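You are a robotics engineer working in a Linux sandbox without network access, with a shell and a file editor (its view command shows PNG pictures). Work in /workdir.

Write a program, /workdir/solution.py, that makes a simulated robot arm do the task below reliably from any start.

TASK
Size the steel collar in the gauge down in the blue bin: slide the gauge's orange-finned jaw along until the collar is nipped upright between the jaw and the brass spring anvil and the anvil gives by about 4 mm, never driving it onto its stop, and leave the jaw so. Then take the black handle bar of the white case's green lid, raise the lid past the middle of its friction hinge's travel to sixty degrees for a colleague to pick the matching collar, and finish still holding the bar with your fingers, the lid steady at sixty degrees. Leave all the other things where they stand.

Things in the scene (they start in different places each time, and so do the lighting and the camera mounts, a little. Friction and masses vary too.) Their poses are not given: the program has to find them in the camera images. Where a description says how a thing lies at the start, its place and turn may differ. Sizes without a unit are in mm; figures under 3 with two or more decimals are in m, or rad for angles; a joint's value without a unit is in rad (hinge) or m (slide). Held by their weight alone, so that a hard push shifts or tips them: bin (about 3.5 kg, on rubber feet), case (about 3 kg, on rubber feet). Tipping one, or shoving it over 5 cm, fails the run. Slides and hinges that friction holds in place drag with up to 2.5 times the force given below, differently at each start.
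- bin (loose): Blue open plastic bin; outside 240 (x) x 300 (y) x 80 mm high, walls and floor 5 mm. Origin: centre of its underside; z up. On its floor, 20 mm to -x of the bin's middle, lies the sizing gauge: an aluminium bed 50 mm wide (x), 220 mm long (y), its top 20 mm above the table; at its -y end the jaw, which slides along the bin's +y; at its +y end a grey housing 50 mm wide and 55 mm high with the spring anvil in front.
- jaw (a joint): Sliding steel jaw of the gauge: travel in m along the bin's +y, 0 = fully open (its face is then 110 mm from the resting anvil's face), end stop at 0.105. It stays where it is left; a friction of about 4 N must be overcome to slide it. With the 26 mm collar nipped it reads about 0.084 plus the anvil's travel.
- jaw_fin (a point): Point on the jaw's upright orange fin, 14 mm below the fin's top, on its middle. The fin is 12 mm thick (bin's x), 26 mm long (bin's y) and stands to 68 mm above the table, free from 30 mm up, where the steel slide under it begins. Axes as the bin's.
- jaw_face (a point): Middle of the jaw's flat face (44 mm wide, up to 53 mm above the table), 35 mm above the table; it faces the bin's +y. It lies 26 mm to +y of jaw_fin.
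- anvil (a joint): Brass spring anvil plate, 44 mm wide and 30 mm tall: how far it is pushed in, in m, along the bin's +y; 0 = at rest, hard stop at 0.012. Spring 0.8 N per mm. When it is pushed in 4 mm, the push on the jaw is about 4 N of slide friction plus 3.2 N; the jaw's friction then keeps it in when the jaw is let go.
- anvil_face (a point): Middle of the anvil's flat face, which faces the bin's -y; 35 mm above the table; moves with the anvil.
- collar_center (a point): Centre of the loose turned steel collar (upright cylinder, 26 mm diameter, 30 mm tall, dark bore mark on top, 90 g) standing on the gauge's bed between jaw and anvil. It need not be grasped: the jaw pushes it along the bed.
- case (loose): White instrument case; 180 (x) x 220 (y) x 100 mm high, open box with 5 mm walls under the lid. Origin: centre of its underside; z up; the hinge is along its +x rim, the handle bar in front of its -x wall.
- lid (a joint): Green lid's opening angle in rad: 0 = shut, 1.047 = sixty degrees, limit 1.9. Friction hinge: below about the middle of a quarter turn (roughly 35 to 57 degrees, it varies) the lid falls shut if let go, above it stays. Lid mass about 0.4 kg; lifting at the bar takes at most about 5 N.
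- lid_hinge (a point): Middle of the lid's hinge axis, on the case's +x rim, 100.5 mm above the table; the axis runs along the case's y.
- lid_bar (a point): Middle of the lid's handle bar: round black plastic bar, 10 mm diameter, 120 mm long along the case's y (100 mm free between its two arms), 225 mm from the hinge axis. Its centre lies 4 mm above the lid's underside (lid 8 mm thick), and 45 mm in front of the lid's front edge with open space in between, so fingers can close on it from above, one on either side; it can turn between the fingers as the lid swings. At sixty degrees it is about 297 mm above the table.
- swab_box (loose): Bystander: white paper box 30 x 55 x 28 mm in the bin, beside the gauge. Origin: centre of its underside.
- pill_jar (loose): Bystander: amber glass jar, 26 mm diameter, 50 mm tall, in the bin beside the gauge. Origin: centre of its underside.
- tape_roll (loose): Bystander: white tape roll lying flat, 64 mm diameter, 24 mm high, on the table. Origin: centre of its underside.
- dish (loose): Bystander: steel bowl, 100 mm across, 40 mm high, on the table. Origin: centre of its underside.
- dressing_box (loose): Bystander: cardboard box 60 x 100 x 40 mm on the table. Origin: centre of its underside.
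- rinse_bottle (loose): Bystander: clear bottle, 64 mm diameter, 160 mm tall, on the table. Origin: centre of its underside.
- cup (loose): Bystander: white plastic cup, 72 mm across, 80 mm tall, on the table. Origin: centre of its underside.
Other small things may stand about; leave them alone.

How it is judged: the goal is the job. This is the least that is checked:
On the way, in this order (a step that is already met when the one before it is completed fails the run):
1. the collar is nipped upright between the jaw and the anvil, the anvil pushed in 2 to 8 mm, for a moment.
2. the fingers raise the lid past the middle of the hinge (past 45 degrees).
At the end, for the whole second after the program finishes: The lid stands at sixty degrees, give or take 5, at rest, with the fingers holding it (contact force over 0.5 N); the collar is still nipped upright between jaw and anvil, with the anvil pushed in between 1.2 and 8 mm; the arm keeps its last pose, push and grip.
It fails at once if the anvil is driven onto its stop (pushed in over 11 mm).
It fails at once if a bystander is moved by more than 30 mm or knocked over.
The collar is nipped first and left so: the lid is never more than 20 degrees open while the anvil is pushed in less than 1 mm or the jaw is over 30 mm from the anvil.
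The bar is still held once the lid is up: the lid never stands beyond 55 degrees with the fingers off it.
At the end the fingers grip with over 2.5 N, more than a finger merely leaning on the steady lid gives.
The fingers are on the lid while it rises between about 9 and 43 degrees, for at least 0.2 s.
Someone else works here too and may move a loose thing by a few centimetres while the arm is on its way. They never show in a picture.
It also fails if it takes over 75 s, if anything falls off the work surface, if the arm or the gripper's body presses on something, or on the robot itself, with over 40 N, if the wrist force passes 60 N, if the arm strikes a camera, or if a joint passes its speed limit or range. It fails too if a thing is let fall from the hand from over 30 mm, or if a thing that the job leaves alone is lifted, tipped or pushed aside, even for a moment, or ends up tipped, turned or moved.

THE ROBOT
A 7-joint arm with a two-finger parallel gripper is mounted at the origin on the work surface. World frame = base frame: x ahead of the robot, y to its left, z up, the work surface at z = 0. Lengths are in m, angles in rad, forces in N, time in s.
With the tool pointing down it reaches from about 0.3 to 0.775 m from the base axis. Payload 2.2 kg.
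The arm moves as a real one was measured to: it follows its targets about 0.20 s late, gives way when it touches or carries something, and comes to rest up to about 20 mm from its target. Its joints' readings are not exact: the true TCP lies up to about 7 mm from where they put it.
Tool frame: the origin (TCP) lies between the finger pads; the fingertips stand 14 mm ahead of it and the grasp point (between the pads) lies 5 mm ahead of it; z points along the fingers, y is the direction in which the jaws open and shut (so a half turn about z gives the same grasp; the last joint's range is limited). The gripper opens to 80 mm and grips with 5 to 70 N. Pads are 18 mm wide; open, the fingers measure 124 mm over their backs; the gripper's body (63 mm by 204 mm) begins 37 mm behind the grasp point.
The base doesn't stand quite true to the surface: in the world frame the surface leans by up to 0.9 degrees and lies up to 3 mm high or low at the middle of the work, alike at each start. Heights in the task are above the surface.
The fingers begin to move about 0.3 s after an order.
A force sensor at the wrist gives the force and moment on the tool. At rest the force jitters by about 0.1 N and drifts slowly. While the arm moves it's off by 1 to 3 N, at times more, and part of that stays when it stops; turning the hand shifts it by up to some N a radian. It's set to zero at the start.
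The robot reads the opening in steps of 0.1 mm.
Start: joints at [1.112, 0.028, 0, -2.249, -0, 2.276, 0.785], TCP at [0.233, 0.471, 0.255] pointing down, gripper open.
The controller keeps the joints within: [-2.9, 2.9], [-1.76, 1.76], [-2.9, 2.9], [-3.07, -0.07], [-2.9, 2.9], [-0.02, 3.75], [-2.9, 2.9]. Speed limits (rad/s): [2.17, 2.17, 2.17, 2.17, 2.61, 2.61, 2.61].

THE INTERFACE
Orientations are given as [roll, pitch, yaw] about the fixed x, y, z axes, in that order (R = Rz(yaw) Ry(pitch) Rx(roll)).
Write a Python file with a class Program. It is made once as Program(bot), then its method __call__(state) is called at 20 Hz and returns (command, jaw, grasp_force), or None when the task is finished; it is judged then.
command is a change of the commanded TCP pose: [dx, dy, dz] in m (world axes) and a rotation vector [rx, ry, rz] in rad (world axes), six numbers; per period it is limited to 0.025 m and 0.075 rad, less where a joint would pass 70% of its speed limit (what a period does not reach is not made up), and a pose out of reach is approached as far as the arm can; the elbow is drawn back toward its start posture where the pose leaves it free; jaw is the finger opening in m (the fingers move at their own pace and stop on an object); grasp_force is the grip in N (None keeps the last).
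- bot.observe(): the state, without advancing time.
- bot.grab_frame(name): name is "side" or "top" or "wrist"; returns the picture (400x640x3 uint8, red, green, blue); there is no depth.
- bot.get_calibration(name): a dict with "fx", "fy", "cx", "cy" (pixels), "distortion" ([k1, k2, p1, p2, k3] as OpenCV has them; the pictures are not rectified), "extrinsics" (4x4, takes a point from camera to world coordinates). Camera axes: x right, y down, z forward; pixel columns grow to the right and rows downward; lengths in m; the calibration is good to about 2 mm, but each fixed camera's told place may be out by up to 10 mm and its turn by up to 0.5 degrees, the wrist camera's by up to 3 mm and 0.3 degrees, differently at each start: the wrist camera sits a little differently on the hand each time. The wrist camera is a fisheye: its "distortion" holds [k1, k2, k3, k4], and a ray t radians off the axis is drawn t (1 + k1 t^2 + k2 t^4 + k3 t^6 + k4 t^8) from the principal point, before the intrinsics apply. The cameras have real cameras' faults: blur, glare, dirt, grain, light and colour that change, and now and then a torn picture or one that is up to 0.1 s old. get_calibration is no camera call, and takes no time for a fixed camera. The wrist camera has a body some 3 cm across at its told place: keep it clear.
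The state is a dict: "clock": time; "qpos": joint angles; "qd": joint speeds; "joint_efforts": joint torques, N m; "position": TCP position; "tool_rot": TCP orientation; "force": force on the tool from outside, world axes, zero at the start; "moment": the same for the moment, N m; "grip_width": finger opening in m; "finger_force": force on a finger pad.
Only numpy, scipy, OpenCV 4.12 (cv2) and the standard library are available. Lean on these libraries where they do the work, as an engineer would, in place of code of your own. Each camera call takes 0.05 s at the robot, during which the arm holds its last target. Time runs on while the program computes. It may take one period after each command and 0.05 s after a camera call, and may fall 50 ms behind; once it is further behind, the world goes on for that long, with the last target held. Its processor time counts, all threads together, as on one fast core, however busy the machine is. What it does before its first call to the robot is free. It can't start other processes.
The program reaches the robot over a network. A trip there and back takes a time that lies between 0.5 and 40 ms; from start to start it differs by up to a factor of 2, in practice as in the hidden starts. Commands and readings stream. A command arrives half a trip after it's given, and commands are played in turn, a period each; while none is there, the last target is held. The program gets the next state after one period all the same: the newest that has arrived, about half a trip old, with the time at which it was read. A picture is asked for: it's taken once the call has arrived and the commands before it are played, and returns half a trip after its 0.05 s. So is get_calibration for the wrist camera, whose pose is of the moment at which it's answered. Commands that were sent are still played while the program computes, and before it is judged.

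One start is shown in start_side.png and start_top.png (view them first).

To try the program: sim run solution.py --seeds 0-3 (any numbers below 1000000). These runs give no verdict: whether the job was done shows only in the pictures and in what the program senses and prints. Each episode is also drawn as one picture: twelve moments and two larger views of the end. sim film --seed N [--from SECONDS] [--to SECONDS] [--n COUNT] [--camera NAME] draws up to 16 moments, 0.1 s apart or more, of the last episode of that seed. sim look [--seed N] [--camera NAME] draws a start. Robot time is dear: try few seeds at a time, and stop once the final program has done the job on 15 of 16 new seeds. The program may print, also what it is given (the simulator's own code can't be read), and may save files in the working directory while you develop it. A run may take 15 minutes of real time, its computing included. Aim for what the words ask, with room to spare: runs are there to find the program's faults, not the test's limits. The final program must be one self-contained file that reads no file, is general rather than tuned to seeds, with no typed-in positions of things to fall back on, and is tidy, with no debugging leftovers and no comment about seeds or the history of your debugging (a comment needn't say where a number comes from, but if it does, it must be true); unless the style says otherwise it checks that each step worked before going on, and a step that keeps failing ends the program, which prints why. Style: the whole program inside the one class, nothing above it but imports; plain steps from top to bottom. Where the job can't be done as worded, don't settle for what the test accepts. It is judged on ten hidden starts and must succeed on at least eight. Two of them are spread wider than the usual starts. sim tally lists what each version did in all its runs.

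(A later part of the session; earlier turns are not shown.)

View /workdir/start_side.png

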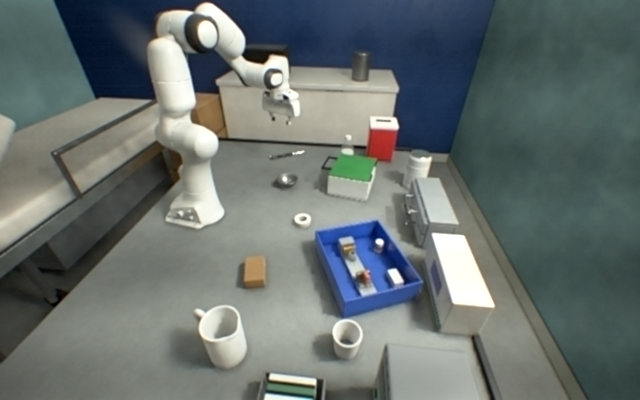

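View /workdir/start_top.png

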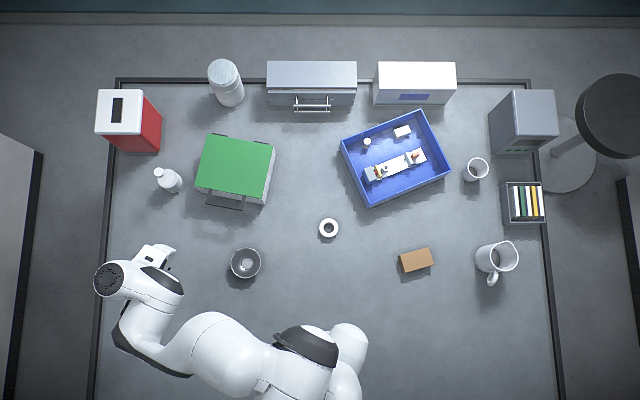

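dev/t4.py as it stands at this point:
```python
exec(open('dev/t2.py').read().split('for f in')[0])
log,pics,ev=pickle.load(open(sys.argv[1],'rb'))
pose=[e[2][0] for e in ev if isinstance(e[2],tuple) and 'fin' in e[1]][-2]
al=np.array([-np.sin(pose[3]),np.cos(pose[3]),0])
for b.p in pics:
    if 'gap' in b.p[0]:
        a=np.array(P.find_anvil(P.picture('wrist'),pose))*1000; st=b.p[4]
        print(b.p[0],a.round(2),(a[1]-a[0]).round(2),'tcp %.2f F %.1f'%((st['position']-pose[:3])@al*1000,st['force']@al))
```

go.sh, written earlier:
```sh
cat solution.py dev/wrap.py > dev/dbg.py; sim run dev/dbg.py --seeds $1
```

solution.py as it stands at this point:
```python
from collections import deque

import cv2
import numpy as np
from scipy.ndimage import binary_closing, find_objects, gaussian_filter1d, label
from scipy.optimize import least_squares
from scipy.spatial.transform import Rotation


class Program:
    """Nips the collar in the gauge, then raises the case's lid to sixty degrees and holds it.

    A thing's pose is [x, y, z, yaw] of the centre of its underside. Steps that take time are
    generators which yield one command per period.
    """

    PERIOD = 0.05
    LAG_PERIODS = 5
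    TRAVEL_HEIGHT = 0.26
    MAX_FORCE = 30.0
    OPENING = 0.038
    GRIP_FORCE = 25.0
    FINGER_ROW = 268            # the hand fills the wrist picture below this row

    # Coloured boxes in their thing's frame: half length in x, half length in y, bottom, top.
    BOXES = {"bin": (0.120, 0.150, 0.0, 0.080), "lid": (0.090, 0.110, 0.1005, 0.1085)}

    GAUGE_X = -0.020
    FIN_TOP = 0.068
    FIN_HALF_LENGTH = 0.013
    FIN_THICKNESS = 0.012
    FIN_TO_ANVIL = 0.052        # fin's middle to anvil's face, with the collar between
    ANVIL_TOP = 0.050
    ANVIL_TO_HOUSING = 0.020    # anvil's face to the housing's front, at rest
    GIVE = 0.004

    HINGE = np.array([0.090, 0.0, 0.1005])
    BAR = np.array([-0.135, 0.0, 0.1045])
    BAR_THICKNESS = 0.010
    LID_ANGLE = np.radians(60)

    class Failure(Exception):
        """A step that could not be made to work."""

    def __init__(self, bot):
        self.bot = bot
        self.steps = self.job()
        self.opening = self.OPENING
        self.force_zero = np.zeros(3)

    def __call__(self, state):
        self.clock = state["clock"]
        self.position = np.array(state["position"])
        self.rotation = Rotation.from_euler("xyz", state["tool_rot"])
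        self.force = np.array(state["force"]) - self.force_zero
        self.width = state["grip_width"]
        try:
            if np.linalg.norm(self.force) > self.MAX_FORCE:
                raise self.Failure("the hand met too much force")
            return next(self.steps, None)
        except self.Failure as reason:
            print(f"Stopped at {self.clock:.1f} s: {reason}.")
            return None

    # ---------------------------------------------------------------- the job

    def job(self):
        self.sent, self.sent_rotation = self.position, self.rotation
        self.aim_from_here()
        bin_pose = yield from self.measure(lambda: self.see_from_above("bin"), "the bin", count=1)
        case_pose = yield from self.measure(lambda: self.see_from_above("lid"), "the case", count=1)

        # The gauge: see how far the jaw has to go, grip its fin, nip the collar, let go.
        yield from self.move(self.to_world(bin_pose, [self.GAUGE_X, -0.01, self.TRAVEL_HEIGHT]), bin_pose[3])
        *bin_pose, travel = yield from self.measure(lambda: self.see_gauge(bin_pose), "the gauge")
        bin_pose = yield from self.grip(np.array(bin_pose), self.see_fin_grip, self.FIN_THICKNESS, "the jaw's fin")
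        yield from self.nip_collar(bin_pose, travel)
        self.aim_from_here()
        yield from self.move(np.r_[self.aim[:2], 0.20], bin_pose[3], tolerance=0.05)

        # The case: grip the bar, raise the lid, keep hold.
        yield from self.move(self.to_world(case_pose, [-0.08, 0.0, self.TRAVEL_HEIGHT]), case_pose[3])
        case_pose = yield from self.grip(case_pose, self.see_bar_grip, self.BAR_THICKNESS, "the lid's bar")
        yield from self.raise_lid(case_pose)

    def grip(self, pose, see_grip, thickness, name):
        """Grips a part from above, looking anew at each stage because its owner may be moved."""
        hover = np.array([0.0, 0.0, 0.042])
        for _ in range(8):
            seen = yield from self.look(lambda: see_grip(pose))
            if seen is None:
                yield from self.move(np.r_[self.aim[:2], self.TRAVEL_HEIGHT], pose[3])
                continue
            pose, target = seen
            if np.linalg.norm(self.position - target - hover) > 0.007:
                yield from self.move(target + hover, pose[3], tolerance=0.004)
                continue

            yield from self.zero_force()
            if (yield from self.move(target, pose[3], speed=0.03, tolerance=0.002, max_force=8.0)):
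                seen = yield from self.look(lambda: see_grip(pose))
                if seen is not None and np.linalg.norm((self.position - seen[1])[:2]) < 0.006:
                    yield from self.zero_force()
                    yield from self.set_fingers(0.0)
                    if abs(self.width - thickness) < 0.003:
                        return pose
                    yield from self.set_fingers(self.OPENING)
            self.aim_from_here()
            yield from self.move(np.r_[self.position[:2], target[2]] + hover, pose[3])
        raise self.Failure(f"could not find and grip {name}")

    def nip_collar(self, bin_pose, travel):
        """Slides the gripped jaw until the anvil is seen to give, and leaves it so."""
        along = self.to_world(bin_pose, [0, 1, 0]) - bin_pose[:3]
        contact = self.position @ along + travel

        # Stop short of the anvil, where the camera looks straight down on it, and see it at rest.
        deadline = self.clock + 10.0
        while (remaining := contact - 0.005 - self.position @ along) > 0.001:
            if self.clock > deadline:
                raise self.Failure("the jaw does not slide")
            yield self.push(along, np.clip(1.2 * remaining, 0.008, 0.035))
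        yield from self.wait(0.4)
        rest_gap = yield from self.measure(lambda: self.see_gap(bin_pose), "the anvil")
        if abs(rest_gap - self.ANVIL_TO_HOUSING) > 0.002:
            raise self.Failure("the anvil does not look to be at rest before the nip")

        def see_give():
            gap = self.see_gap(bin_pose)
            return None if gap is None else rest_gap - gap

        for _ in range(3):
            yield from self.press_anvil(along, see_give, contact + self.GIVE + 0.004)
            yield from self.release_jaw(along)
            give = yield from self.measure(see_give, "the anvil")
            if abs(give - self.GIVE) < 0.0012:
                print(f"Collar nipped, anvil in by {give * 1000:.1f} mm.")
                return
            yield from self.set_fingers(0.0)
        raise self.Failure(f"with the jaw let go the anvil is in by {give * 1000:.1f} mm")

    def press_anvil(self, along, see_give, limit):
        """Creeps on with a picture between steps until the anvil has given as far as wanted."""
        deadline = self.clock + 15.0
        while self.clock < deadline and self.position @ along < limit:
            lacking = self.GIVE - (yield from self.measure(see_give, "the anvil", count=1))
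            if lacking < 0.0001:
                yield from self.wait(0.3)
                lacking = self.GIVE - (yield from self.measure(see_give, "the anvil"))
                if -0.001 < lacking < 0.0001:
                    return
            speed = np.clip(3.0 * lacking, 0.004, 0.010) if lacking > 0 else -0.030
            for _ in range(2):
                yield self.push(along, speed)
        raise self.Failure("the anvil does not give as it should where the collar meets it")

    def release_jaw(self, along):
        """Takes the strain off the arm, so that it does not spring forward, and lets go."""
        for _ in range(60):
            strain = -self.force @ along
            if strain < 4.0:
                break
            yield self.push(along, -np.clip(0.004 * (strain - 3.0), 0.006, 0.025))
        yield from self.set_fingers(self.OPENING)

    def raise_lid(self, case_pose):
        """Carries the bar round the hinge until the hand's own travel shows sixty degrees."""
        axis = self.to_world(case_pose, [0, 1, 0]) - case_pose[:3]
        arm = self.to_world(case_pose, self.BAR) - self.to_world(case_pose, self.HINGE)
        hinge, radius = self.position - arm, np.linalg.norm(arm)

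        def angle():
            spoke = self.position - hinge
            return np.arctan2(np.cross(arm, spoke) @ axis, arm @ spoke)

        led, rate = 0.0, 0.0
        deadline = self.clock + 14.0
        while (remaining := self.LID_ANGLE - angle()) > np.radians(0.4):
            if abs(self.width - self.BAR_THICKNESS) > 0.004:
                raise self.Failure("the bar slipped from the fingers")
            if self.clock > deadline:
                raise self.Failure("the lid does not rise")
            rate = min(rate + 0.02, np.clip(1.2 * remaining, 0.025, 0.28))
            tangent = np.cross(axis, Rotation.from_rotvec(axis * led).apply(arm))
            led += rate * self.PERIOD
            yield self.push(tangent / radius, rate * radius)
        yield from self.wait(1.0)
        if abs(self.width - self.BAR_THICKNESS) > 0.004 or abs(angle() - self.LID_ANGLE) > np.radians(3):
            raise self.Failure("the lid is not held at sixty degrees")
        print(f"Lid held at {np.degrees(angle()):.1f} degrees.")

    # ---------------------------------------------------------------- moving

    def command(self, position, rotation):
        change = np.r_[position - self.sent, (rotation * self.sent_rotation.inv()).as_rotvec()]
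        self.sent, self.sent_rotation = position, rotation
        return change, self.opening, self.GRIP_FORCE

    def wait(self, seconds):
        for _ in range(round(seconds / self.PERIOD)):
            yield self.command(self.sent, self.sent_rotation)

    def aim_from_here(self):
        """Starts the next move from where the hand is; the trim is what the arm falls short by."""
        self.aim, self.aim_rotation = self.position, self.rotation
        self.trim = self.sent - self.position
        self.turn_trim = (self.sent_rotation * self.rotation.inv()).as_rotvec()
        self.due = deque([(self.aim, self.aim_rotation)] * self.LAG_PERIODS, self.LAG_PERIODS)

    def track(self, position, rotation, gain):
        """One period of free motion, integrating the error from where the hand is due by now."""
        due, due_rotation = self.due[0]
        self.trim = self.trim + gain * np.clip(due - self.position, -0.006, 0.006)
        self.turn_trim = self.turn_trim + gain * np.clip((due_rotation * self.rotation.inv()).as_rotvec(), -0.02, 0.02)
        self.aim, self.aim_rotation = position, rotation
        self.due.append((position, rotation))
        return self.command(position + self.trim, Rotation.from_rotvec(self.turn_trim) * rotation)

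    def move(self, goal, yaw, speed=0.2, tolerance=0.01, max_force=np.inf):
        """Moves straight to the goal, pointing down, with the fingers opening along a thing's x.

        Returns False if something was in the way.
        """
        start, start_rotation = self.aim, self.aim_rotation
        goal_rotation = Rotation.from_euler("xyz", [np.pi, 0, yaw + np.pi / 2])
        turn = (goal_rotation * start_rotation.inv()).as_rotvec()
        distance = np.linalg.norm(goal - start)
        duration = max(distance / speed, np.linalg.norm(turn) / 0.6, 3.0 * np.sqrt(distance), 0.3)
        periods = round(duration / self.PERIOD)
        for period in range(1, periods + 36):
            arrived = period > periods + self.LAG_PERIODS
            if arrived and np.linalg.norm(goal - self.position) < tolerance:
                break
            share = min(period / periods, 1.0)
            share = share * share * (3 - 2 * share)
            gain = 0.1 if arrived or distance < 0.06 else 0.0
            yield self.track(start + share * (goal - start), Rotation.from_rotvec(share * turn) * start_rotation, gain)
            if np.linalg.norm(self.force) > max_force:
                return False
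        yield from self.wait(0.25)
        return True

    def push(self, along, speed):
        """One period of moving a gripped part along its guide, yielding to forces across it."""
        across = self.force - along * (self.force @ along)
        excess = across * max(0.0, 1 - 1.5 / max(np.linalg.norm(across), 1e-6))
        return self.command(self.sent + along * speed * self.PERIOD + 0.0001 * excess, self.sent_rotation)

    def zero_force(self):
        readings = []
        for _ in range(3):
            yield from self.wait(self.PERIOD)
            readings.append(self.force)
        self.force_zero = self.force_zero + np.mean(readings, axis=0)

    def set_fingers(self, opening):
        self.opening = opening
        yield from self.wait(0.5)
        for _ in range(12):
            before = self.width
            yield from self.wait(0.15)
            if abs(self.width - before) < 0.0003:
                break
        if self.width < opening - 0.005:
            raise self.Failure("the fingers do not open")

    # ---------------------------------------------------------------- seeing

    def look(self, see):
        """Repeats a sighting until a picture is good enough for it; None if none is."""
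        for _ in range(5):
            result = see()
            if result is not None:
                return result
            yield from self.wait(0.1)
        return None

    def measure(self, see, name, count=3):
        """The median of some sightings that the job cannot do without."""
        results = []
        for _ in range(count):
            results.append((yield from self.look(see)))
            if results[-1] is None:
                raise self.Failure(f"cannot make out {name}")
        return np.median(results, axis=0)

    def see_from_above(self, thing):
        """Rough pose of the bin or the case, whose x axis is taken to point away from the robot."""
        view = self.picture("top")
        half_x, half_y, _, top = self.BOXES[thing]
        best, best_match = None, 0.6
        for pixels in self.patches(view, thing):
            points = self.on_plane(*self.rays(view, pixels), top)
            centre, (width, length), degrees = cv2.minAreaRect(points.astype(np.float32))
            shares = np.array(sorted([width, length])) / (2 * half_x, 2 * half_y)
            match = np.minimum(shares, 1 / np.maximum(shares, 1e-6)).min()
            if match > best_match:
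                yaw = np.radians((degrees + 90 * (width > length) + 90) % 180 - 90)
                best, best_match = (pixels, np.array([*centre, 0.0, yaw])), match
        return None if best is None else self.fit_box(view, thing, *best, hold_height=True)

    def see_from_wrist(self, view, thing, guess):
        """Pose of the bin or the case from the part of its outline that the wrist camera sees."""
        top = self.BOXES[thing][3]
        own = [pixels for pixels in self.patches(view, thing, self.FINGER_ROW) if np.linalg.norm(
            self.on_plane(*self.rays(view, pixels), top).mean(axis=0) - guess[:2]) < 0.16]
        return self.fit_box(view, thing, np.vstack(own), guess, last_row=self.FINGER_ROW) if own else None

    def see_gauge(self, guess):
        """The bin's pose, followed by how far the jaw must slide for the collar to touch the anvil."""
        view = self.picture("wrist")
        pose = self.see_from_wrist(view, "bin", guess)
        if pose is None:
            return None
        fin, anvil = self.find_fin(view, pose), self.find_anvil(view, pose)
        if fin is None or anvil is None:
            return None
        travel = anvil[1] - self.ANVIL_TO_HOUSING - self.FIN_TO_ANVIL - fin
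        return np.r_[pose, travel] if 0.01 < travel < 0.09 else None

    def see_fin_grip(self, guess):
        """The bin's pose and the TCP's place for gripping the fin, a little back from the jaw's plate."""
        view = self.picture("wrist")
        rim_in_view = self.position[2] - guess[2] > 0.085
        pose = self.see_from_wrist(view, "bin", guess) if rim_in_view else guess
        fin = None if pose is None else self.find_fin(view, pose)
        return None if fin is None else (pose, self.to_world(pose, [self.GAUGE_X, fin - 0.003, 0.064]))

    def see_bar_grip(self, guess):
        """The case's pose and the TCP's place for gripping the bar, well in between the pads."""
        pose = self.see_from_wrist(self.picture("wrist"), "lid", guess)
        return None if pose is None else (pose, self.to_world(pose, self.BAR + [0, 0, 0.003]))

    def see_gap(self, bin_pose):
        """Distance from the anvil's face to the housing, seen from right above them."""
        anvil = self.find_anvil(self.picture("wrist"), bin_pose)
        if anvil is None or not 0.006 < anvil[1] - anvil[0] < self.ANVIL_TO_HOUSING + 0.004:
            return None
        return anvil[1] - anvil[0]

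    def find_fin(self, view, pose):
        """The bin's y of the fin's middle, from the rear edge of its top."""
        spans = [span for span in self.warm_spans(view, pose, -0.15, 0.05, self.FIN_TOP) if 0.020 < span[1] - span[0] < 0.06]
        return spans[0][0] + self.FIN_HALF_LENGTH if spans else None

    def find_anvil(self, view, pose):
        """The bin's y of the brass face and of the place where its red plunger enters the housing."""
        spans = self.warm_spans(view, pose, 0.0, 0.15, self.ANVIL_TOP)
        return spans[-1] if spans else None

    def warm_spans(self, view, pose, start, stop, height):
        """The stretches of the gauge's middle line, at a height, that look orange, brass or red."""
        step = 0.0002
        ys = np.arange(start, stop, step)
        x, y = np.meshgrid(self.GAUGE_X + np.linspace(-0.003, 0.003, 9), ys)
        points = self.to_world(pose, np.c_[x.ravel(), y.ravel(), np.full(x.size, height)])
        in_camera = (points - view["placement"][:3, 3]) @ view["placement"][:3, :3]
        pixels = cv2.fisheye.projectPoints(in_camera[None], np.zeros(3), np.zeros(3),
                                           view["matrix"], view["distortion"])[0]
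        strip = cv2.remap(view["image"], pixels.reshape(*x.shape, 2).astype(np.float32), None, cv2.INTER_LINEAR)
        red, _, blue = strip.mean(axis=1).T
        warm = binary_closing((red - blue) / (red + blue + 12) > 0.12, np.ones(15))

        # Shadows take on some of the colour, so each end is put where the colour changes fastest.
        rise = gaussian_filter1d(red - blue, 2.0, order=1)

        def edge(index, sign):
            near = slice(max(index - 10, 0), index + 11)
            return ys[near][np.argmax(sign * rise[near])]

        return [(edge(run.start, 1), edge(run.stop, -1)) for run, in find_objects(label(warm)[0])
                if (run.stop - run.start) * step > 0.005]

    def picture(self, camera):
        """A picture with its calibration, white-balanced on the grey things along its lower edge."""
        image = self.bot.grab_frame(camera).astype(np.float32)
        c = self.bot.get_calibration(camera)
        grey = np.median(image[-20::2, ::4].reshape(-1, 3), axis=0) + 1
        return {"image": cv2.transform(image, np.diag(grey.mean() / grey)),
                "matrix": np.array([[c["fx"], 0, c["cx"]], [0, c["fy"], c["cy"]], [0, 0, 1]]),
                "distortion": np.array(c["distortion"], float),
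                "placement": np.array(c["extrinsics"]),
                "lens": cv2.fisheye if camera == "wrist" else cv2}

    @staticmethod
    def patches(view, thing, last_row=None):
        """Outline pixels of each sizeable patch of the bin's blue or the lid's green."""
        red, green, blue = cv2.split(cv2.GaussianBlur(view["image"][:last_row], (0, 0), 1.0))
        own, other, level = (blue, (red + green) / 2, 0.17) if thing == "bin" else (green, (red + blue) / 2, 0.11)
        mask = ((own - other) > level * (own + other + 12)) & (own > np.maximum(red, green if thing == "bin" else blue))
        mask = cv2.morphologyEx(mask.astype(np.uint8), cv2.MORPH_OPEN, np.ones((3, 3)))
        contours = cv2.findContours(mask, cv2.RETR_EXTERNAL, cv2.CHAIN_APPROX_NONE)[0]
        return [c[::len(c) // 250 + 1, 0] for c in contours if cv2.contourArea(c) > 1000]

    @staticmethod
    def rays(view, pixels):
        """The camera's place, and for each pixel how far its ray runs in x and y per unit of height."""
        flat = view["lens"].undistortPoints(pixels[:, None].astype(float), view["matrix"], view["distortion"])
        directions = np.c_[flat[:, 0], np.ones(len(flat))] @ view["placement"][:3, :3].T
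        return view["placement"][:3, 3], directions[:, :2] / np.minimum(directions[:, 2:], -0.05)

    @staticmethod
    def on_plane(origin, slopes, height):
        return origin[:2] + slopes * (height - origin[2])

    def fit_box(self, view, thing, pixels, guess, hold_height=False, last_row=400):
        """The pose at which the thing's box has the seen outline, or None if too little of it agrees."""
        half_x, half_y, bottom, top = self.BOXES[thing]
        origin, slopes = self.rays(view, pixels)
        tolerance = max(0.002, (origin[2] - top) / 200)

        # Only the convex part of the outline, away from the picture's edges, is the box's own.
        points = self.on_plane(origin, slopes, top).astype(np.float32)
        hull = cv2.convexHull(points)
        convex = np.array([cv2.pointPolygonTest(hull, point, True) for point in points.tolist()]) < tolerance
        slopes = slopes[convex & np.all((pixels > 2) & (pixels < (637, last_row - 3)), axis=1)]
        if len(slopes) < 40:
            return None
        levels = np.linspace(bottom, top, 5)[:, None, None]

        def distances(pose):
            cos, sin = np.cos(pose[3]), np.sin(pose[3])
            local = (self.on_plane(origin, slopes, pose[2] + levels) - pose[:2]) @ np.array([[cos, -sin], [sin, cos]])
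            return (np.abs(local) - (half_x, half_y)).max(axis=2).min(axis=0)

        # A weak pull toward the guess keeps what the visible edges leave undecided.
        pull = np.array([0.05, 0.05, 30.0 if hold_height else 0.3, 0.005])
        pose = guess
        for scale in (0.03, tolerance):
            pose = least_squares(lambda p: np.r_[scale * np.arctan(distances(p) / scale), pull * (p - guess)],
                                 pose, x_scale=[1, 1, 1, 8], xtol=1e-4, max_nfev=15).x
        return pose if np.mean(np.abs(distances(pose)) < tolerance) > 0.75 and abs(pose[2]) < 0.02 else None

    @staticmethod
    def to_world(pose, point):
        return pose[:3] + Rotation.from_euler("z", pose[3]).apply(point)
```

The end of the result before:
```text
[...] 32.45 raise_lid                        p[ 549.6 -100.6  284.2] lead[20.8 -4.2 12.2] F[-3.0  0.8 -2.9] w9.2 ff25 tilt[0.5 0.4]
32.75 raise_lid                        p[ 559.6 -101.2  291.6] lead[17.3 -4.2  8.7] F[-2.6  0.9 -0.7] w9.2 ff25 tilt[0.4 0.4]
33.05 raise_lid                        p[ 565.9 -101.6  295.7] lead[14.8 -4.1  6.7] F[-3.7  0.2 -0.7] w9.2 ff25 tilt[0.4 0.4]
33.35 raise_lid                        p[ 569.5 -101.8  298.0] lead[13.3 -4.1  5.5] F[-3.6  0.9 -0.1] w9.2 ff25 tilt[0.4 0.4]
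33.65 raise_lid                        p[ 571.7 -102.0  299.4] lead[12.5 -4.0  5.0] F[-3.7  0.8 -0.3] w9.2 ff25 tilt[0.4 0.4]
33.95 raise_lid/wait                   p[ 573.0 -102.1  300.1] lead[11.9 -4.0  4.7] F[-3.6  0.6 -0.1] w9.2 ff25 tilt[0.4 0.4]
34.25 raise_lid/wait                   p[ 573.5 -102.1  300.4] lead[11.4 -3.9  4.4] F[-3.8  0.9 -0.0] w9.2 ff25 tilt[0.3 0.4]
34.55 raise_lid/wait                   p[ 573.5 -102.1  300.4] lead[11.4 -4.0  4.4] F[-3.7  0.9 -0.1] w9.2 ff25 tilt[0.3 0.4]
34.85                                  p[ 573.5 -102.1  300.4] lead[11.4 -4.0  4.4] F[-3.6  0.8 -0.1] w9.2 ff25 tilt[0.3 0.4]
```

```bash
cd /workdir; cat > dev/prof.py <<'E'
exec(open('dev/t2.py').read().split('for f in')[0])
I=[]
for f in sys.argv[1:]:
    log,pics,ev=pickle.load(open(f,'rb'))
    G=[p for p in pics if 'gap' in p[0]]
    I.append(np.vstack([cv2.resize(p[2][50:190,260:400,::-1],None,fx=2.7,fy=2.7,interpolation=cv2.INTER_CUBIC) for p in (G[0],G[-5],G[-1])]))
cv2.imwrite('m2.png',np.hstack(I))
E
python3 dev/prof.py data/r_*.pkl
cat > dev/ang.py <<'E'
# independent lid angle: fit the green silhouette in the last wrist picture, hinge position free
exec(open('dev/t2.py').read().split('for f in')[0])
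from scipy.optimize import least_squares
from scipy.spatial.transform import Rotation as Rot
I=[]
for f in sys.argv[1:]:
    log,pics,ev=pickle.load(open(f,'rb'))
    pose=[e[2][0] for e in ev if isinstance(e[2],tuple)][-1]
    b.p=[p for p in pics if p[0]=='end' and p[1]=='wrist'][0]; v=P.picture('wrist')
    px=max(P.patches(v,'lid',268),key=len); px=px[(px[:,1]>3)&(px[:,1]<264)]
    n=cv2.fisheye.undistortPoints(px[:,None].astype(float),v['matrix'],v['distortion'])[:,0]
    C=np.array([[x,y,z] for x in(-.18,0) for y in(-.11,.11) for z in(0,.008)]);T=v['placement']
    def hull(q):
        W=P.to_world(pose,Rot.from_euler('y',q[0]).apply(C)+P.HINGE+q[1:]); c=(W-T[:3,3])@T[:3,:3]
        return cv2.convexHull((c[:,:2]/c[:,2:]*300).astype(np.float32))
    def res(q):
        h=hull(q); return np.r_[[np.arctan(cv2.pointPolygonTest(h,p,True)/3)*3 for p in (n*300).tolist()],q[1:]*1000]
    r=least_squares(res,[1.0,1e-4,1e-4,1e-4],diff_step=None,x_scale=[1,.2,.2,.2],jac=lambda q:np.array([(res(q+d)-res(q-d))/2/d.sum() for d in np.diag([2e-3,3e-4,3e-4,3e-4])]).T)
    print(f,'angle %.1f'%np.degrees(r.x[0]),(r.x[1:]*1000).round(1),'med px %.2f'%np.median(abs(r.fun)),'finger force %.0f'%log[-1][0]['finger_force'])
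    I.append(cv2.resize(b.p[2][...,::-1],None,fx=.75,fy=.75))
while len(I)%4: I.append(I[0]*0)
cv2.imwrite('m.png',np.vstack([np.hstack(I[i:i+4]) for i in range(0,len(I),4)]))
E
python3 dev/ang.py data/r_*.pkl
```

View /workdir/m2.png

View /workdir/m.png

```text
data/r_477_-110.pkl angle 59.9 [ 0.1 -2.6 -0.8] med px 0.63 finger force 25
data/r_510_+243.pkl angle 69.1 [-16.9  -0.1  -6.5] med px 3.52 finger force 25
data/r_515_-172.pkl angle 59.3 [ 2.6 -1.   0.8] med px 0.70 finger force 25
data/r_519_-117.pkl angle 63.8 [-11.3  -2.4  -6.4] med px 1.62 finger force 25
data/r_531_+304.pkl angle 62.3 [-7.3 -3.9 -5. ] med px 3.55 finger force 25
```

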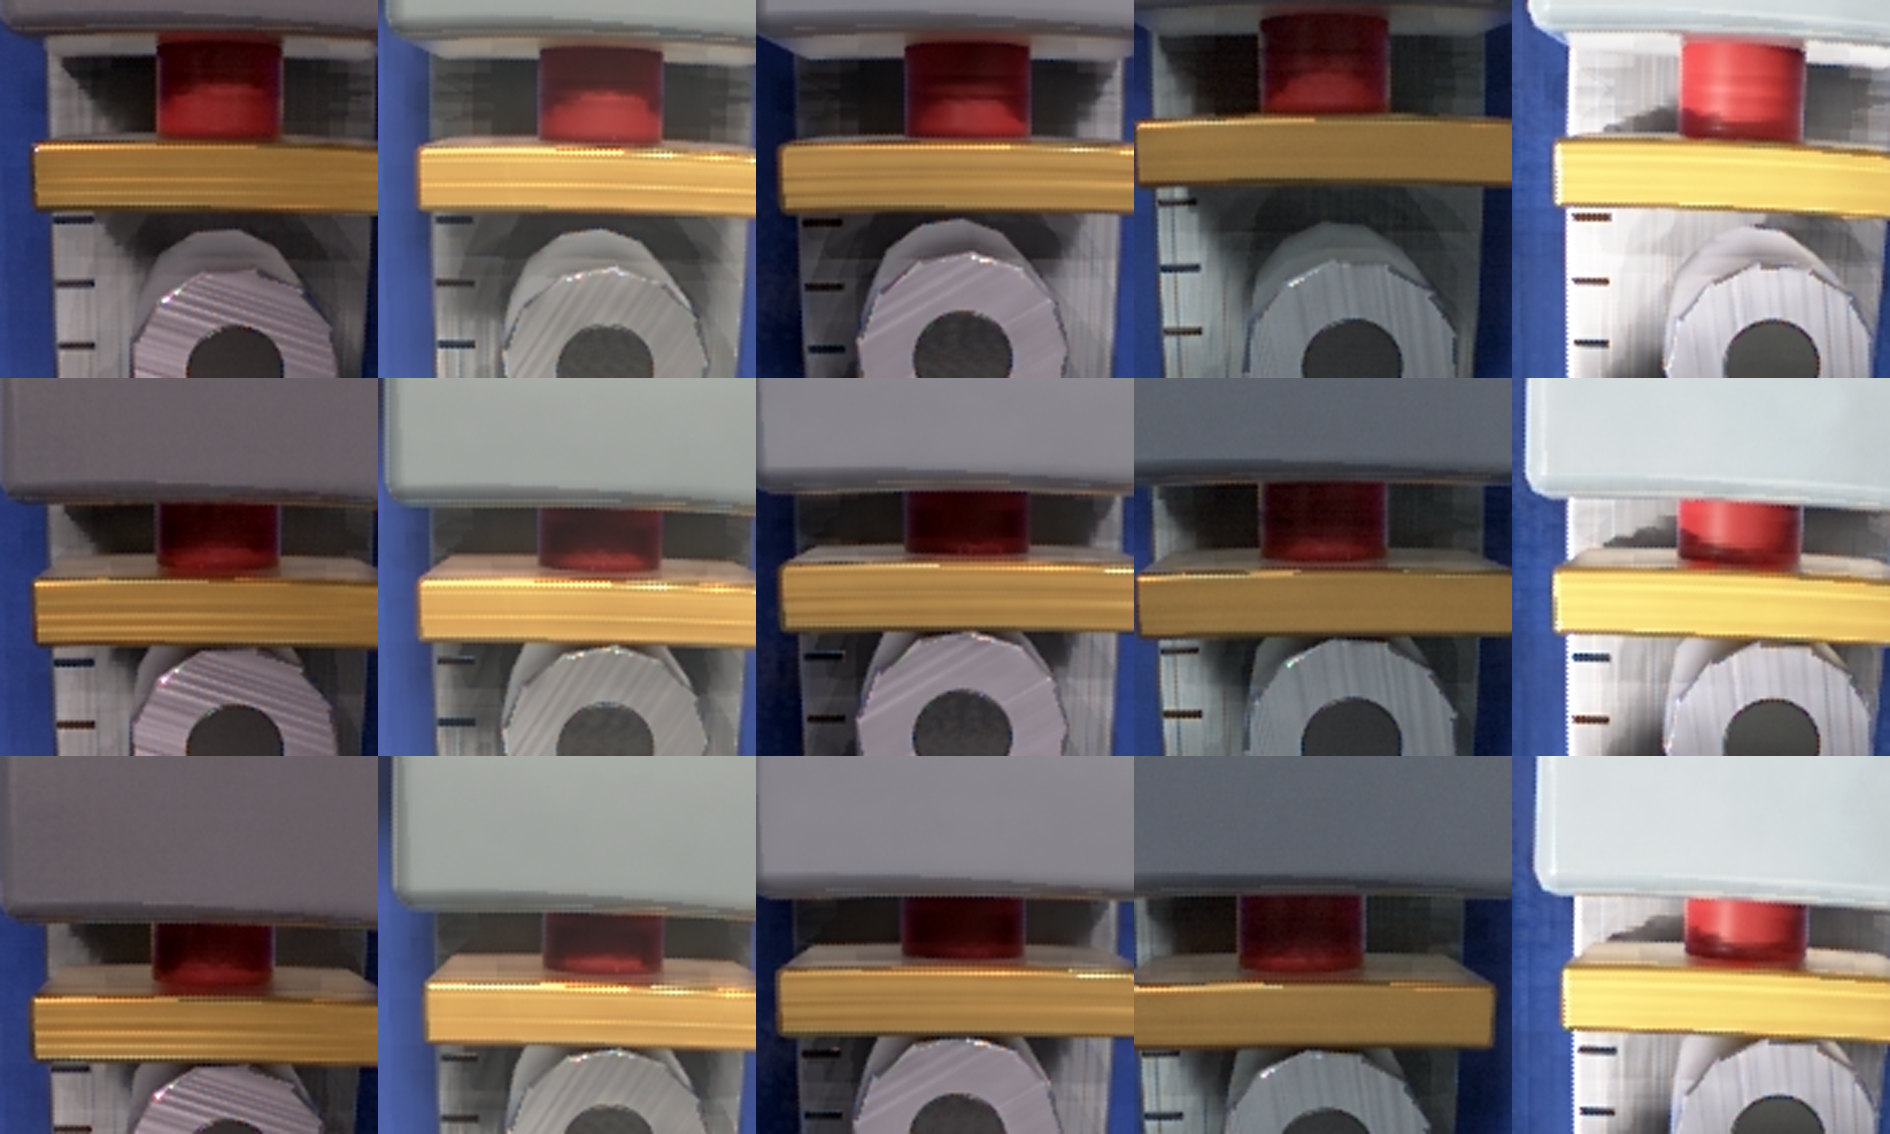

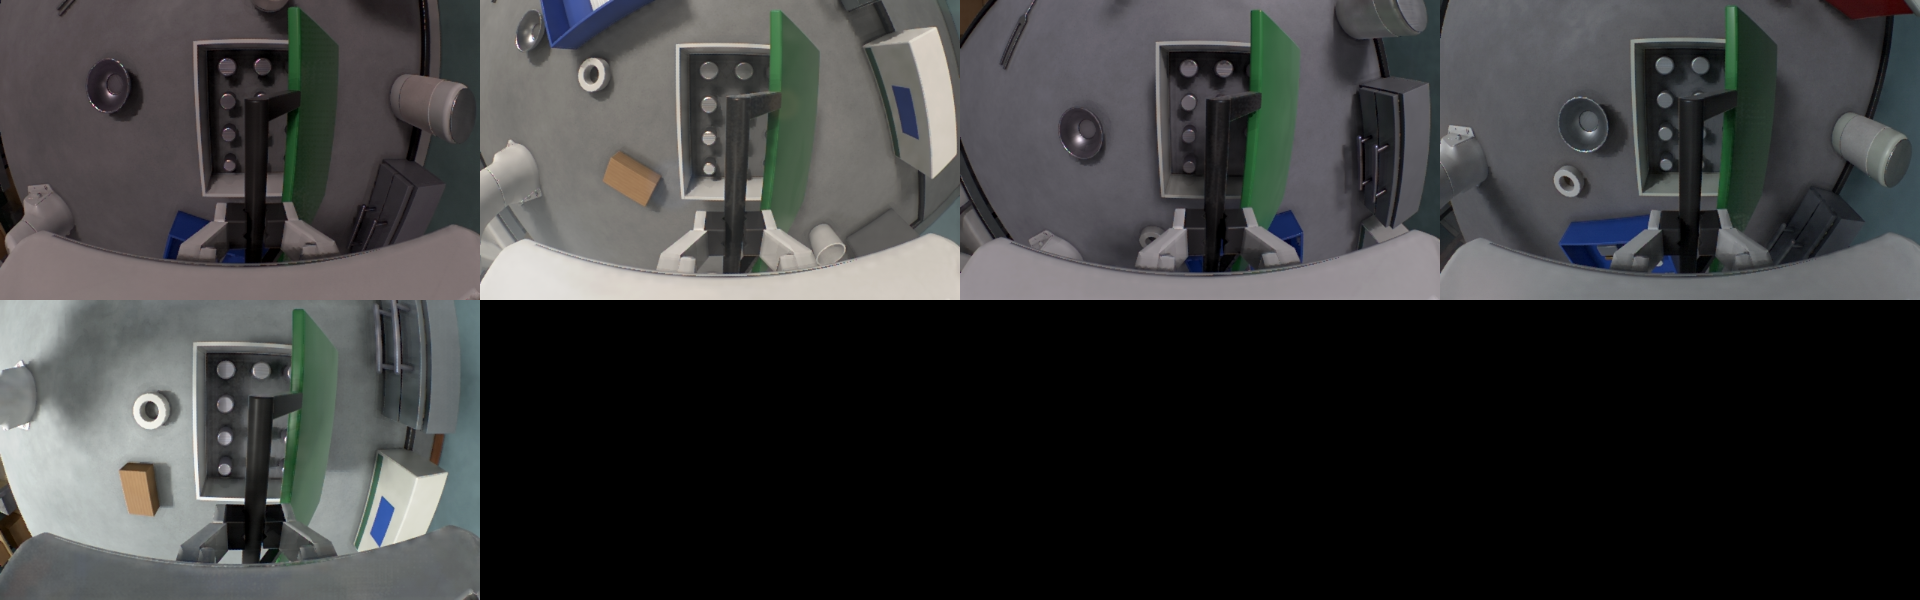

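```bash
cd /workdir; python3 - <<'E'
s=open('solution.py').read()
def between(a,b,new):
    global s
    i=s.index(a); j=s.index(b,i); s=s[:i]+new+s[j:]
def rep(a,b):
    global s
    assert s.count(a)==1,a
    s=s.replace(a,b)
between("        # Shadows take on","    def picture",'''        # Shadows take on some of the colour, so each end is put where the picture changes fastest.
        def edge(index, signal):
            near = slice(max(index - 10, 0), index + 11)
            return ys[near][np.argmax(gaussian_filter1d(signal, 2.0, order=1)[near])]

        return [(edge(run.start, red - blue), edge(run.stop, blue)) for run, in find_objects(label(warm)[0])
                if (run.stop - run.start) * step > 0.005]

''')
rep("fin - 0.003, 0.064","fin - 0.004, 0.064")
between("    def set_fingers","    # ---------------------------------------------------------------- seeing",'''    def close_fingers(self, thickness):
        """Closes slowly, so that the finger which meets the part first eases the hand over. True if held."""
        for self.opening in np.linspace(thickness + 0.016, thickness - 0.002, 16):
            yield from self.wait(self.PERIOD)
        self.opening = 0.0
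        yield from self.wait(0.7)
        return self.holds(thickness)

    def holds(self, thickness):
        return abs(self.width - thickness) < 0.003 and self.finger_force > self.GRIP_FORCE / 3

    def open_fingers(self):
        self.opening = self.OPENING
        for _ in range(40):
            yield from self.wait(self.PERIOD)
            if self.width > self.OPENING - 0.002:
                yield from self.wait(0.2)
                return
        raise self.Failure("the fingers do not open")

''')
rep('''                    yield from self.set_fingers(0.0)
                    if abs(self.width - thickness) < 0.003:
                        return pose
                    yield from self.set_fingers(self.OPENING)
''','''                    if (yield from self.close_fingers(thickness)):
                        return pose
                    yield from self.open_fingers()
''')
rep('''            yield from self.set_fingers(0.0)
''','''            if not (yield from self.close_fingers(self.FIN_THICKNESS)):
                break
''')
rep("yield from self.set_fingers(self.OPENING)","yield from self.open_fingers()")
rep('''        self.width = state["grip_width"]
''','''        self.width, self.finger_force = state["grip_width"], state["finger_force"]
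''')
rep("            if abs(self.width - self.BAR_THICKNESS) > 0.004:\n","            if self.width < self.BAR_THICKNESS - 0.004:\n")
rep("if abs(self.width - self.BAR_THICKNESS) > 0.004 or abs(","if not self.holds(self.BAR_THICKNESS) or abs(")
rep('''        return self.fit_box(view, thing, np.vstack(own), guess, last_row=self.FINGER_ROW) if own else None''','''        if not own:
            return None
        # From close by too few edges are in view to tell the height again.
        close_by = self.position[2] < self.TRAVEL_HEIGHT - 0.05
        return self.fit_box(view, thing, np.vstack(own), guess, close_by, self.FINGER_ROW)''')
rep("hold_height=False, last_row","hold_height, last_row")
rep("0.3, 0.005])","0.05, 0.005])")
open('solution.py','w').write(s)
a=open('dev/ang.py').read()
a=a.replace("px=max(P.patches(v,'lid',268),key=len);","r_,g_,b_=cv2.split(cv2.GaussianBlur(v['image'][:268],(0,0),1)); m=(g_-np.maximum(r_,b_)>.04*(g_+r_+12)); m[:,470:]=0; px=max(cv2.findContours(m.astype(np.uint8),0,1)[0],key=cv2.contourArea)[::3,0];")
open('dev/ang.py','w').write(a)
E
python3 dev/ang.py data/r_*.pkl; for f in data/r_*.pkl; do echo $f; python3 dev/t4.py $f | awk '{printf "%s ", $(NF-4)} END{print ""}';  python3 dev/t4.py $f | sed -n '1p;$p'; done
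cat > dev/t5.py <<'E'
exec(open('dev/t2.py').read().split('for f in')[0])
for f in sys.argv[1:]:
    log,pics,ev=pickle.load(open(f,'rb')); print(f)
    b.p=pics[0]; G={t:P.see_from_above(t) for t in('bin','lid')}
    for b.p in pics:
        P.position=b.p[4]['position']
        for k,t,fn in(('fin','bin',P.see_fin_grip),('bar','lid',P.see_bar_grip)):
            if k in b.p[0]:
                r=fn(G[t]); print('  ',b.p[0],r and (r[0]*1000).round(1),r and (r[1]*1000).round(1)); G[t]=r[0] if r else G[t]
E
python3 dev/t5.py data/r_*.pkl
```

```text
data/r_477_-110.pkl angle 59.0 [ 2.3 -1.7  0.7] med px 0.50 finger force 25
data/r_510_+243.pkl angle 59.3 [ 1.4 -2.5  0.7] med px 0.73 finger force 25
data/r_515_-172.pkl angle 58.8 [ 3.7 -0.3  1.9] med px 0.69 finger force 25
data/r_519_-117.pkl angle 59.3 [ 0.9 -3.7 -0.1] med px 0.76 finger force 25
data/r_531_+304.pkl angle 59.5 [-0.4 -2.6 -0.7] med px 0.90 finger force 25
data/r_477_-110.pkl
20.6 20.6 20.6 20.6 20.6 22.0 22.0 22.2 22.0 20.0 20.2 20.2 19.6 19.2 18.8 18.4 18.2 17.8 17.6 17.4 17.4 17.2 17.0 16.8 16.6 16.4 16.2 16.2 16.2 16.2 16.2 16.2 
12.8 see_gap [70.2 90.8] 20.6 tcp 8.12 F -9.4
19.1 see_gap [73.6 89.8] 16.2 tcp 22.97 F -0.4
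data/r_510_+243.pkl
22.0 22.0 22.0 22.0 22.0 22.0 22.0 21.8 21.8 21.6 21.6 19.4 20.8 20.6 18.2 18.0 17.6 17.6 17.2 17.0 18.8 16.8 16.6 16.4 18.0 16.2 16.0 15.6 15.6 15.6 15.8 15.8 15.8 
11.3 see_gap [68.6 90.6] 22.0 tcp 6.78 F -9.5
18.0 see_gap [72.  87.8] 15.8 tcp 19.72 F -0.2
data/r_515_-172.pkl
22.4 22.4 22.4 22.4 19.4 22.2 19.4 19.4 19.4 19.8 19.0 19.0 18.2 18.0 17.6 17.4 17.4 17.2 17.0 16.8 16.8 16.6 16.4 16.2 16.0 16.0 16.0 16.0 15.8 15.8 15.8 15.8 15.8 15.8 15.8 15.8 15.8 15.8 15.8 15.8 15.8 15.8 15.8 
13.8 see_gap [72.2 94.6] 22.4 tcp 10.13 F -5.1
21.5 see_gap [76.  91.8] 15.8 tcp 21.92 F -0.1
data/r_519_-117.pkl
22.2 22.4 22.4 22.4 22.2 22.4 22.4 22.2 22.2 22.2 22.0 22.2 19.4 22.2 19.4 22.0 21.8 21.4 21.2 21.0 20.8 20.6 20.4 18.0 20.2 20.2 17.8 17.8 17.6 17.6 17.4 17.4 17.4 17.2 17.2 17.2 17.2 17.2 17.2 
15.9 see_gap [71.4 93.6] 22.2 tcp 5.97 F -8.2
25.2 see_gap [73.2 90.4] 17.2 tcp 20.37 F 0.3
data/r_531_+304.pkl
19.6 19.6 19.6 19.6 19.6 20.6 20.6 20.0 20.4 20.2 20.2 20.0 19.4 19.0 18.6 18.2 18.0 17.6 17.4 17.2 17.2 17.0 16.8 16.6 16.4 16.2 16.0 16.0 16.0 16.0 16.0 16.0 16.0 
11.1 see_gap [68.8 88.4] 19.6 tcp 6.86 F -5.0
17.5 see_gap [72.4 88.4] 16.0 tcp 18.91 F 0.1
data/r_477_-110.pkl
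   3.7 see_fin_grip [ 485.2 -116.4    1.9 -358.6] [ 449.2 -155.4   65.9]
   6.2 see_fin_grip [ 483.3 -115.7    1.9 -354.7] [ 448.6 -151.7   65.9]
   8.3 see_fin_grip [ 483.3 -115.7    1.9 -354.7] [ 448.6 -151.9   65.9]
   23.3 see_bar_grip [587.7 287.2  -1.7  16.5] [452.7 285.  105.8]
   25.4 see_bar_grip [586.1 289.   -1.7  22.6] [451.1 286.  105.8]
   27.8 see_bar_grip [585.2 289.4  -1.7  20.9] [450.2 286.6 105.8]
data/r_510_+243.pkl
   2.4 see_fin_grip [ 506.9  232.7   -0.3 -153.4] [478.3 178.8  63.7]
   4.3 see_fin_grip [ 503.7  233.2   -0.2 -152.4] [475.5 180.9  63.8]
   6.6 see_fin_grip [ 503.7  233.2   -0.2 -152.4] [475.5 180.7  63.8]
   22.2 see_bar_grip [ 553.6 -180.9    2.5 -546. ] [ 438.3 -110.8  110. ]
   24.2 see_bar_grip [ 571.4 -188.6    2.6 -536.7] [ 455.3 -119.6  110.1]
   25.2 see_bar_grip [ 571.5 -188.3    2.6 -535.6] [ 455.4 -119.4  110.1]
   27.4 see_bar_grip [ 570.6 -187.3    2.6 -536.7] [ 454.5 -118.3  110.1]
data/r_515_-172.pkl
   4.1 see_fin_grip [ 515.8 -172.2    3.7 -103.2] [ 488.5 -241.4   67.7]
   6.6 see_fin_grip [ 515.  -172.2    3.7 -102. ] [ 488.2 -237.4   67.7]
   8.8 see_fin_grip [ 515.  -172.2    3.7 -102. ] [ 488.2 -237.4   67.7]
   25.6 see_bar_grip [ 568.   226.2    1.6 -373.1] [442.3 275.4 109.1]
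   27.9 see_bar_grip [ 567.2  228.4    1.7 -362.8] [441.  276.3 109.2]
   30.0 see_bar_grip [ 565.8  228.7    1.7 -366.8] [439.7 277.1 109.2]
data/r_519_-117.pkl
   4.3 see_fin_grip [ 528.4 -143.9    2.8  480.4] [ 545.6 -220.1   66.8]
   7.4 see_fin_grip [ 528.5 -143.8    2.8  479. ] [ 543.3 -215.7   66.8]
   8.6 see_fin_grip [ 528.4 -143.9    2.8  481.5] [ 543.4 -215.8   66.8]
   10.5 see_fin_grip [ 528.4 -143.9    2.8  481.5] [ 543.3 -215.6   66.8]
   29.3 see_bar_grip [560.8 273.3  -0.5 279.3] [431.1 236.1 107. ]
   31.9 see_bar_grip [559.8 275.6  -0.4 287.4] [430.4 237.3 107.1]
   33.8 see_bar_grip [559.1 276.2  -0.4 286.2] [429.6 238.1 107.1]
data/r_531_+304.pkl
   2.3 see_fin_grip [548.7 302.   -2.9 -27. ] [527.1 242.   61.1]
   4.3 see_fin_grip [546.  302.   -2.9 -12.6] [525.3 243.7  61.1]
   6.4 see_fin_grip [546.  302.   -2.9 -12.6] [525.3 243.9  61.1]
   21.8 see_bar_grip [ 597.9 -105.3   -2.2  -63. ] [463.1 -96.8 105.3]
   23.9 see_bar_grip [ 598.  -102.6   -2.2  -58.9] [463.3 -94.7 105.3]
   25.1 see_bar_grip [ 598.1 -102.6   -2.2  -59.3] [463.3 -94.6 105.3]
   27.4 see_bar_grip [ 598.7 -101.3   -2.1  -53.3] [463.9 -94.1 105.4]
```

```bash
cd /workdir; python3 - <<'E'
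s=open('solution.py').read()
def rep(a,b):
    global s
    assert s.count(a)==1,a
    s=s.replace(a,b)
rep("        warm = binary_closing((red - blue) / (red + blue + 12) > 0.12, np.ones(15))","        warmth = (red - blue) / (red + blue + 12)\n        warm = binary_closing(warmth > 0.12, np.ones(15))")
rep("edge(run.stop, blue)","edge(run.stop, -warmth)")
rep("where the picture changes fastest","where the colour changes fastest")
open('solution.py','w').write(s)
E
for f in data/r_*.pkl; do echo $f; python3 dev/t4.py $f | awk '{printf "%s ", $(NF-4)} END{print ""}';  python3 dev/t4.py $f | sed -n '1p;$p'; done
```

```text
data/r_477_-110.pkl
19.4 20.4 20.4 20.4 19.4 19.4 19.4 20.0 19.8 19.8 20.0 20.0 19.6 19.0 18.8 18.2 18.2 17.6 17.4 17.4 17.2 17.0 16.8 16.8 16.4 16.2 16.2 16.2 16.2 16.0 16.0 16.0 
12.8 see_gap [70.2 89.6] 19.4 tcp 8.12 F -9.4
19.1 see_gap [73.6 89.6] 16.0 tcp 22.97 F -0.4
data/r_510_+243.pkl
20.2 20.2 20.2 20.2 20.2 20.4 20.2 20.2 20.2 20.0 20.2 19.8 19.0 18.8 18.2 18.0 17.6 17.6 17.0 17.0 17.2 17.0 16.4 16.4 16.4 16.4 16.0 15.8 15.8 15.8 16.0 16.0 16.0 
11.3 see_gap [68.6 88.8] 20.2 tcp 6.78 F -9.5
18.0 see_gap [72. 88.] 16.0 tcp 19.72 F -0.2
data/r_515_-172.pkl
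19.2 19.2 19.2 19.2 19.2 19.0 19.2 19.4 19.2 19.6 19.0 18.8 18.2 18.0 17.6 17.4 17.4 17.2 16.8 16.6 16.6 16.6 16.2 16.0 15.8 16.0 16.0 16.0 15.8 15.6 15.6 15.6 15.6 15.6 15.6 15.6 15.6 15.6 15.6 15.6 15.6 15.6 15.6 
13.8 see_gap [72.2 91.4] 19.2 tcp 10.13 F -5.1
21.5 see_gap [76.  91.6] 15.6 tcp 21.92 F -0.1
data/r_519_-117.pkl
18.8 19.0 19.0 19.0 18.8 19.0 20.4 19.0 19.0 20.2 19.0 19.2 19.2 19.4 19.2 19.6 19.4 19.2 19.0 19.0 18.4 18.4 18.4 18.0 17.8 18.0 17.6 17.8 17.6 17.6 17.2 17.2 17.2 17.0 17.0 17.0 17.2 17.2 17.2 
15.9 see_gap [71.4 90.2] 18.8 tcp 5.97 F -8.2
25.2 see_gap [73.2 90.4] 17.2 tcp 20.37 F 0.3
data/r_531_+304.pkl
19.4 19.4 19.4 19.4 19.4 19.6 19.6 19.8 19.8 20.0 20.0 19.6 19.2 18.8 18.4 18.0 17.8 17.4 17.2 17.2 17.0 16.8 16.6 16.4 16.2 16.0 15.8 15.8 15.8 15.8 16.0 16.0 16.0 
11.1 see_gap [68.8 88.2] 19.4 tcp 6.86 F -5.0
17.5 see_gap [72.4 88.4] 16.0 tcp 18.91 F 0.1
```

```bash
cd /workdir; python3 - <<'E'
s=open('solution.py').read()
def between(a,b,new):
    global s
    i=s.index(a); j=s.index(b,i); s=s[:i]+new+s[j:]
def rep(a,b):
    global s
    assert s.count(a)==1,a
    s=s.replace(a,b)
between("        rest_gap = yield","        for _ in range(3):\n            yield from self.press",'''        if abs((yield from self.measure_give(bin_pose))) > 0.0025:
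            raise self.Failure("the anvil does not look to be at rest before the nip")

''')
rep("self.press_anvil(along, see_give,","self.press_anvil(bin_pose, along,")
rep("def press_anvil(self, along, see_give,","def press_anvil(self, bin_pose, along,")
rep('self.measure(see_give, "the anvil", count=1)','self.measure_give(bin_pose, count=1)')
s=s.replace('self.measure(see_give, "the anvil")','self.measure_give(bin_pose)')
between("    def see_gap","    def find_fin",'''    def see_give(self, bin_pose):
        """How far the anvil is pushed in, from its distance to the housing seen from right above."""
        anvil = self.find_anvil(self.picture("wrist"), bin_pose)
        if anvil is None:
            return None
        give = self.ANVIL_TO_HOUSING - (anvil[1] - anvil[0])
        return give if give > -0.004 else None

''')
rep("    def see_from_above",'''    def measure_give(self, bin_pose, count=3):
        return (yield from self.measure(lambda: self.see_give(bin_pose), "the anvil", count))

    def see_from_above''')
rep("    ANVIL_TO_HOUSING = 0.020    # anvil's face to the housing's front, at rest","    ANVIL_TO_HOUSING = 0.020    # anvil's face to the housing's front, at rest: plate and stroke")
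open('solution.py','w').write(s)
E
sed -i "s/'gap' in/'give' in/" dev/t4.py dev/prof.py; mkdir -p data/old; mv data/r_* data/old
cat solution.py dev/wrap.py > dev/creep.py; cat >> dev/creep.py <<'E'
    def nip_collar(s,pose,travel):
        yield from super().nip_collar(pose,travel)
        for i in range(4):
            yield from s.wait(5.0)
            print('t %.1f give %.2f'%(s.clock,1000*(yield from s.measure_give(pose))))
E
sim run dev/creep.py --seeds 3; sh dev/go.sh 6-9
```

```text
seed 3: ran (59.62 s, 0.07 s of it while the program computed)
  peaks (forces smoothed over 0.04 s; joint_speed as a share of its limit): {'wrist_N': 12.24, 'joint_speed': 0.31}; upsets: ['case was moved 25 mm at 44.0 s']
  printed:
    Collar nipped, anvil in by 3.8 mm.
    t 25.7 give 3.80
    t 30.9 give 3.80
    t 36.1 give 3.80
    t 41.2 give 3.60
    Lid held at 60.2 degrees.
    /workdir/data/r_515_-172.pkl
seed 3 drawn, picture: /workdir/pics/film_9_3.png
1 run
seed 6: ran (37.88 s, 0.07 s of it while the program computed)
  peaks (forces smoothed over 0.04 s; joint_speed as a share of its limit): {'wrist_N': 14.64, 'joint_speed': 0.39}
  printed:
    Collar nipped, anvil in by 4.4 mm.
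    Lid held at 59.9 degrees.
    /workdir/data/r_537_+131.pkl
seed 7: ran (39.46 s)
  peaks (forces smoothed over 0.04 s; joint_speed as a share of its limit): {'wrist_N': 13.35, 'joint_speed': 0.3}
  printed:
    Collar nipped, anvil in by 4.6 mm.
    Lid held at 60.0 degrees.
    /workdir/data/r_612_-090.pkl
seed 8: ran (38.56 s, 0.05 s of it while the program computed)
  peaks (forces smoothed over 0.04 s; joint_speed as a share of its limit): {'wrist_N': 14.92, 'joint_speed': 0.4}; upsets: ['case was moved 16 mm at 24.9 s']
  printed:
    Collar nipped, anvil in by 4.2 mm.
    Lid held at 59.9 degrees.
    /workdir/data/r_561_+222.pkl
seed 9: ran (41.41 s)
  peaks (forces smoothed over 0.04 s; joint_speed as a share of its limit): {'wrist_N': 16.37, 'joint_speed': 0.3}; upsets: ['case was moved 22 mm at 27.3 s']
  printed:
    Collar nipped, anvil in by 4.6 mm.
    Lid held at 60.0 degrees.
    /workdir/data/r_667_-231.pkl
seed 6 drawn, picture: /workdir/pics/film_13_6.png
seed 7 drawn, picture: /workdir/pics/film_13_7.png
seed 8 drawn, picture: /workdir/pics/film_13_8.png
seed 9 drawn, picture: /workdir/pics/film_13_9.png
4 run
```

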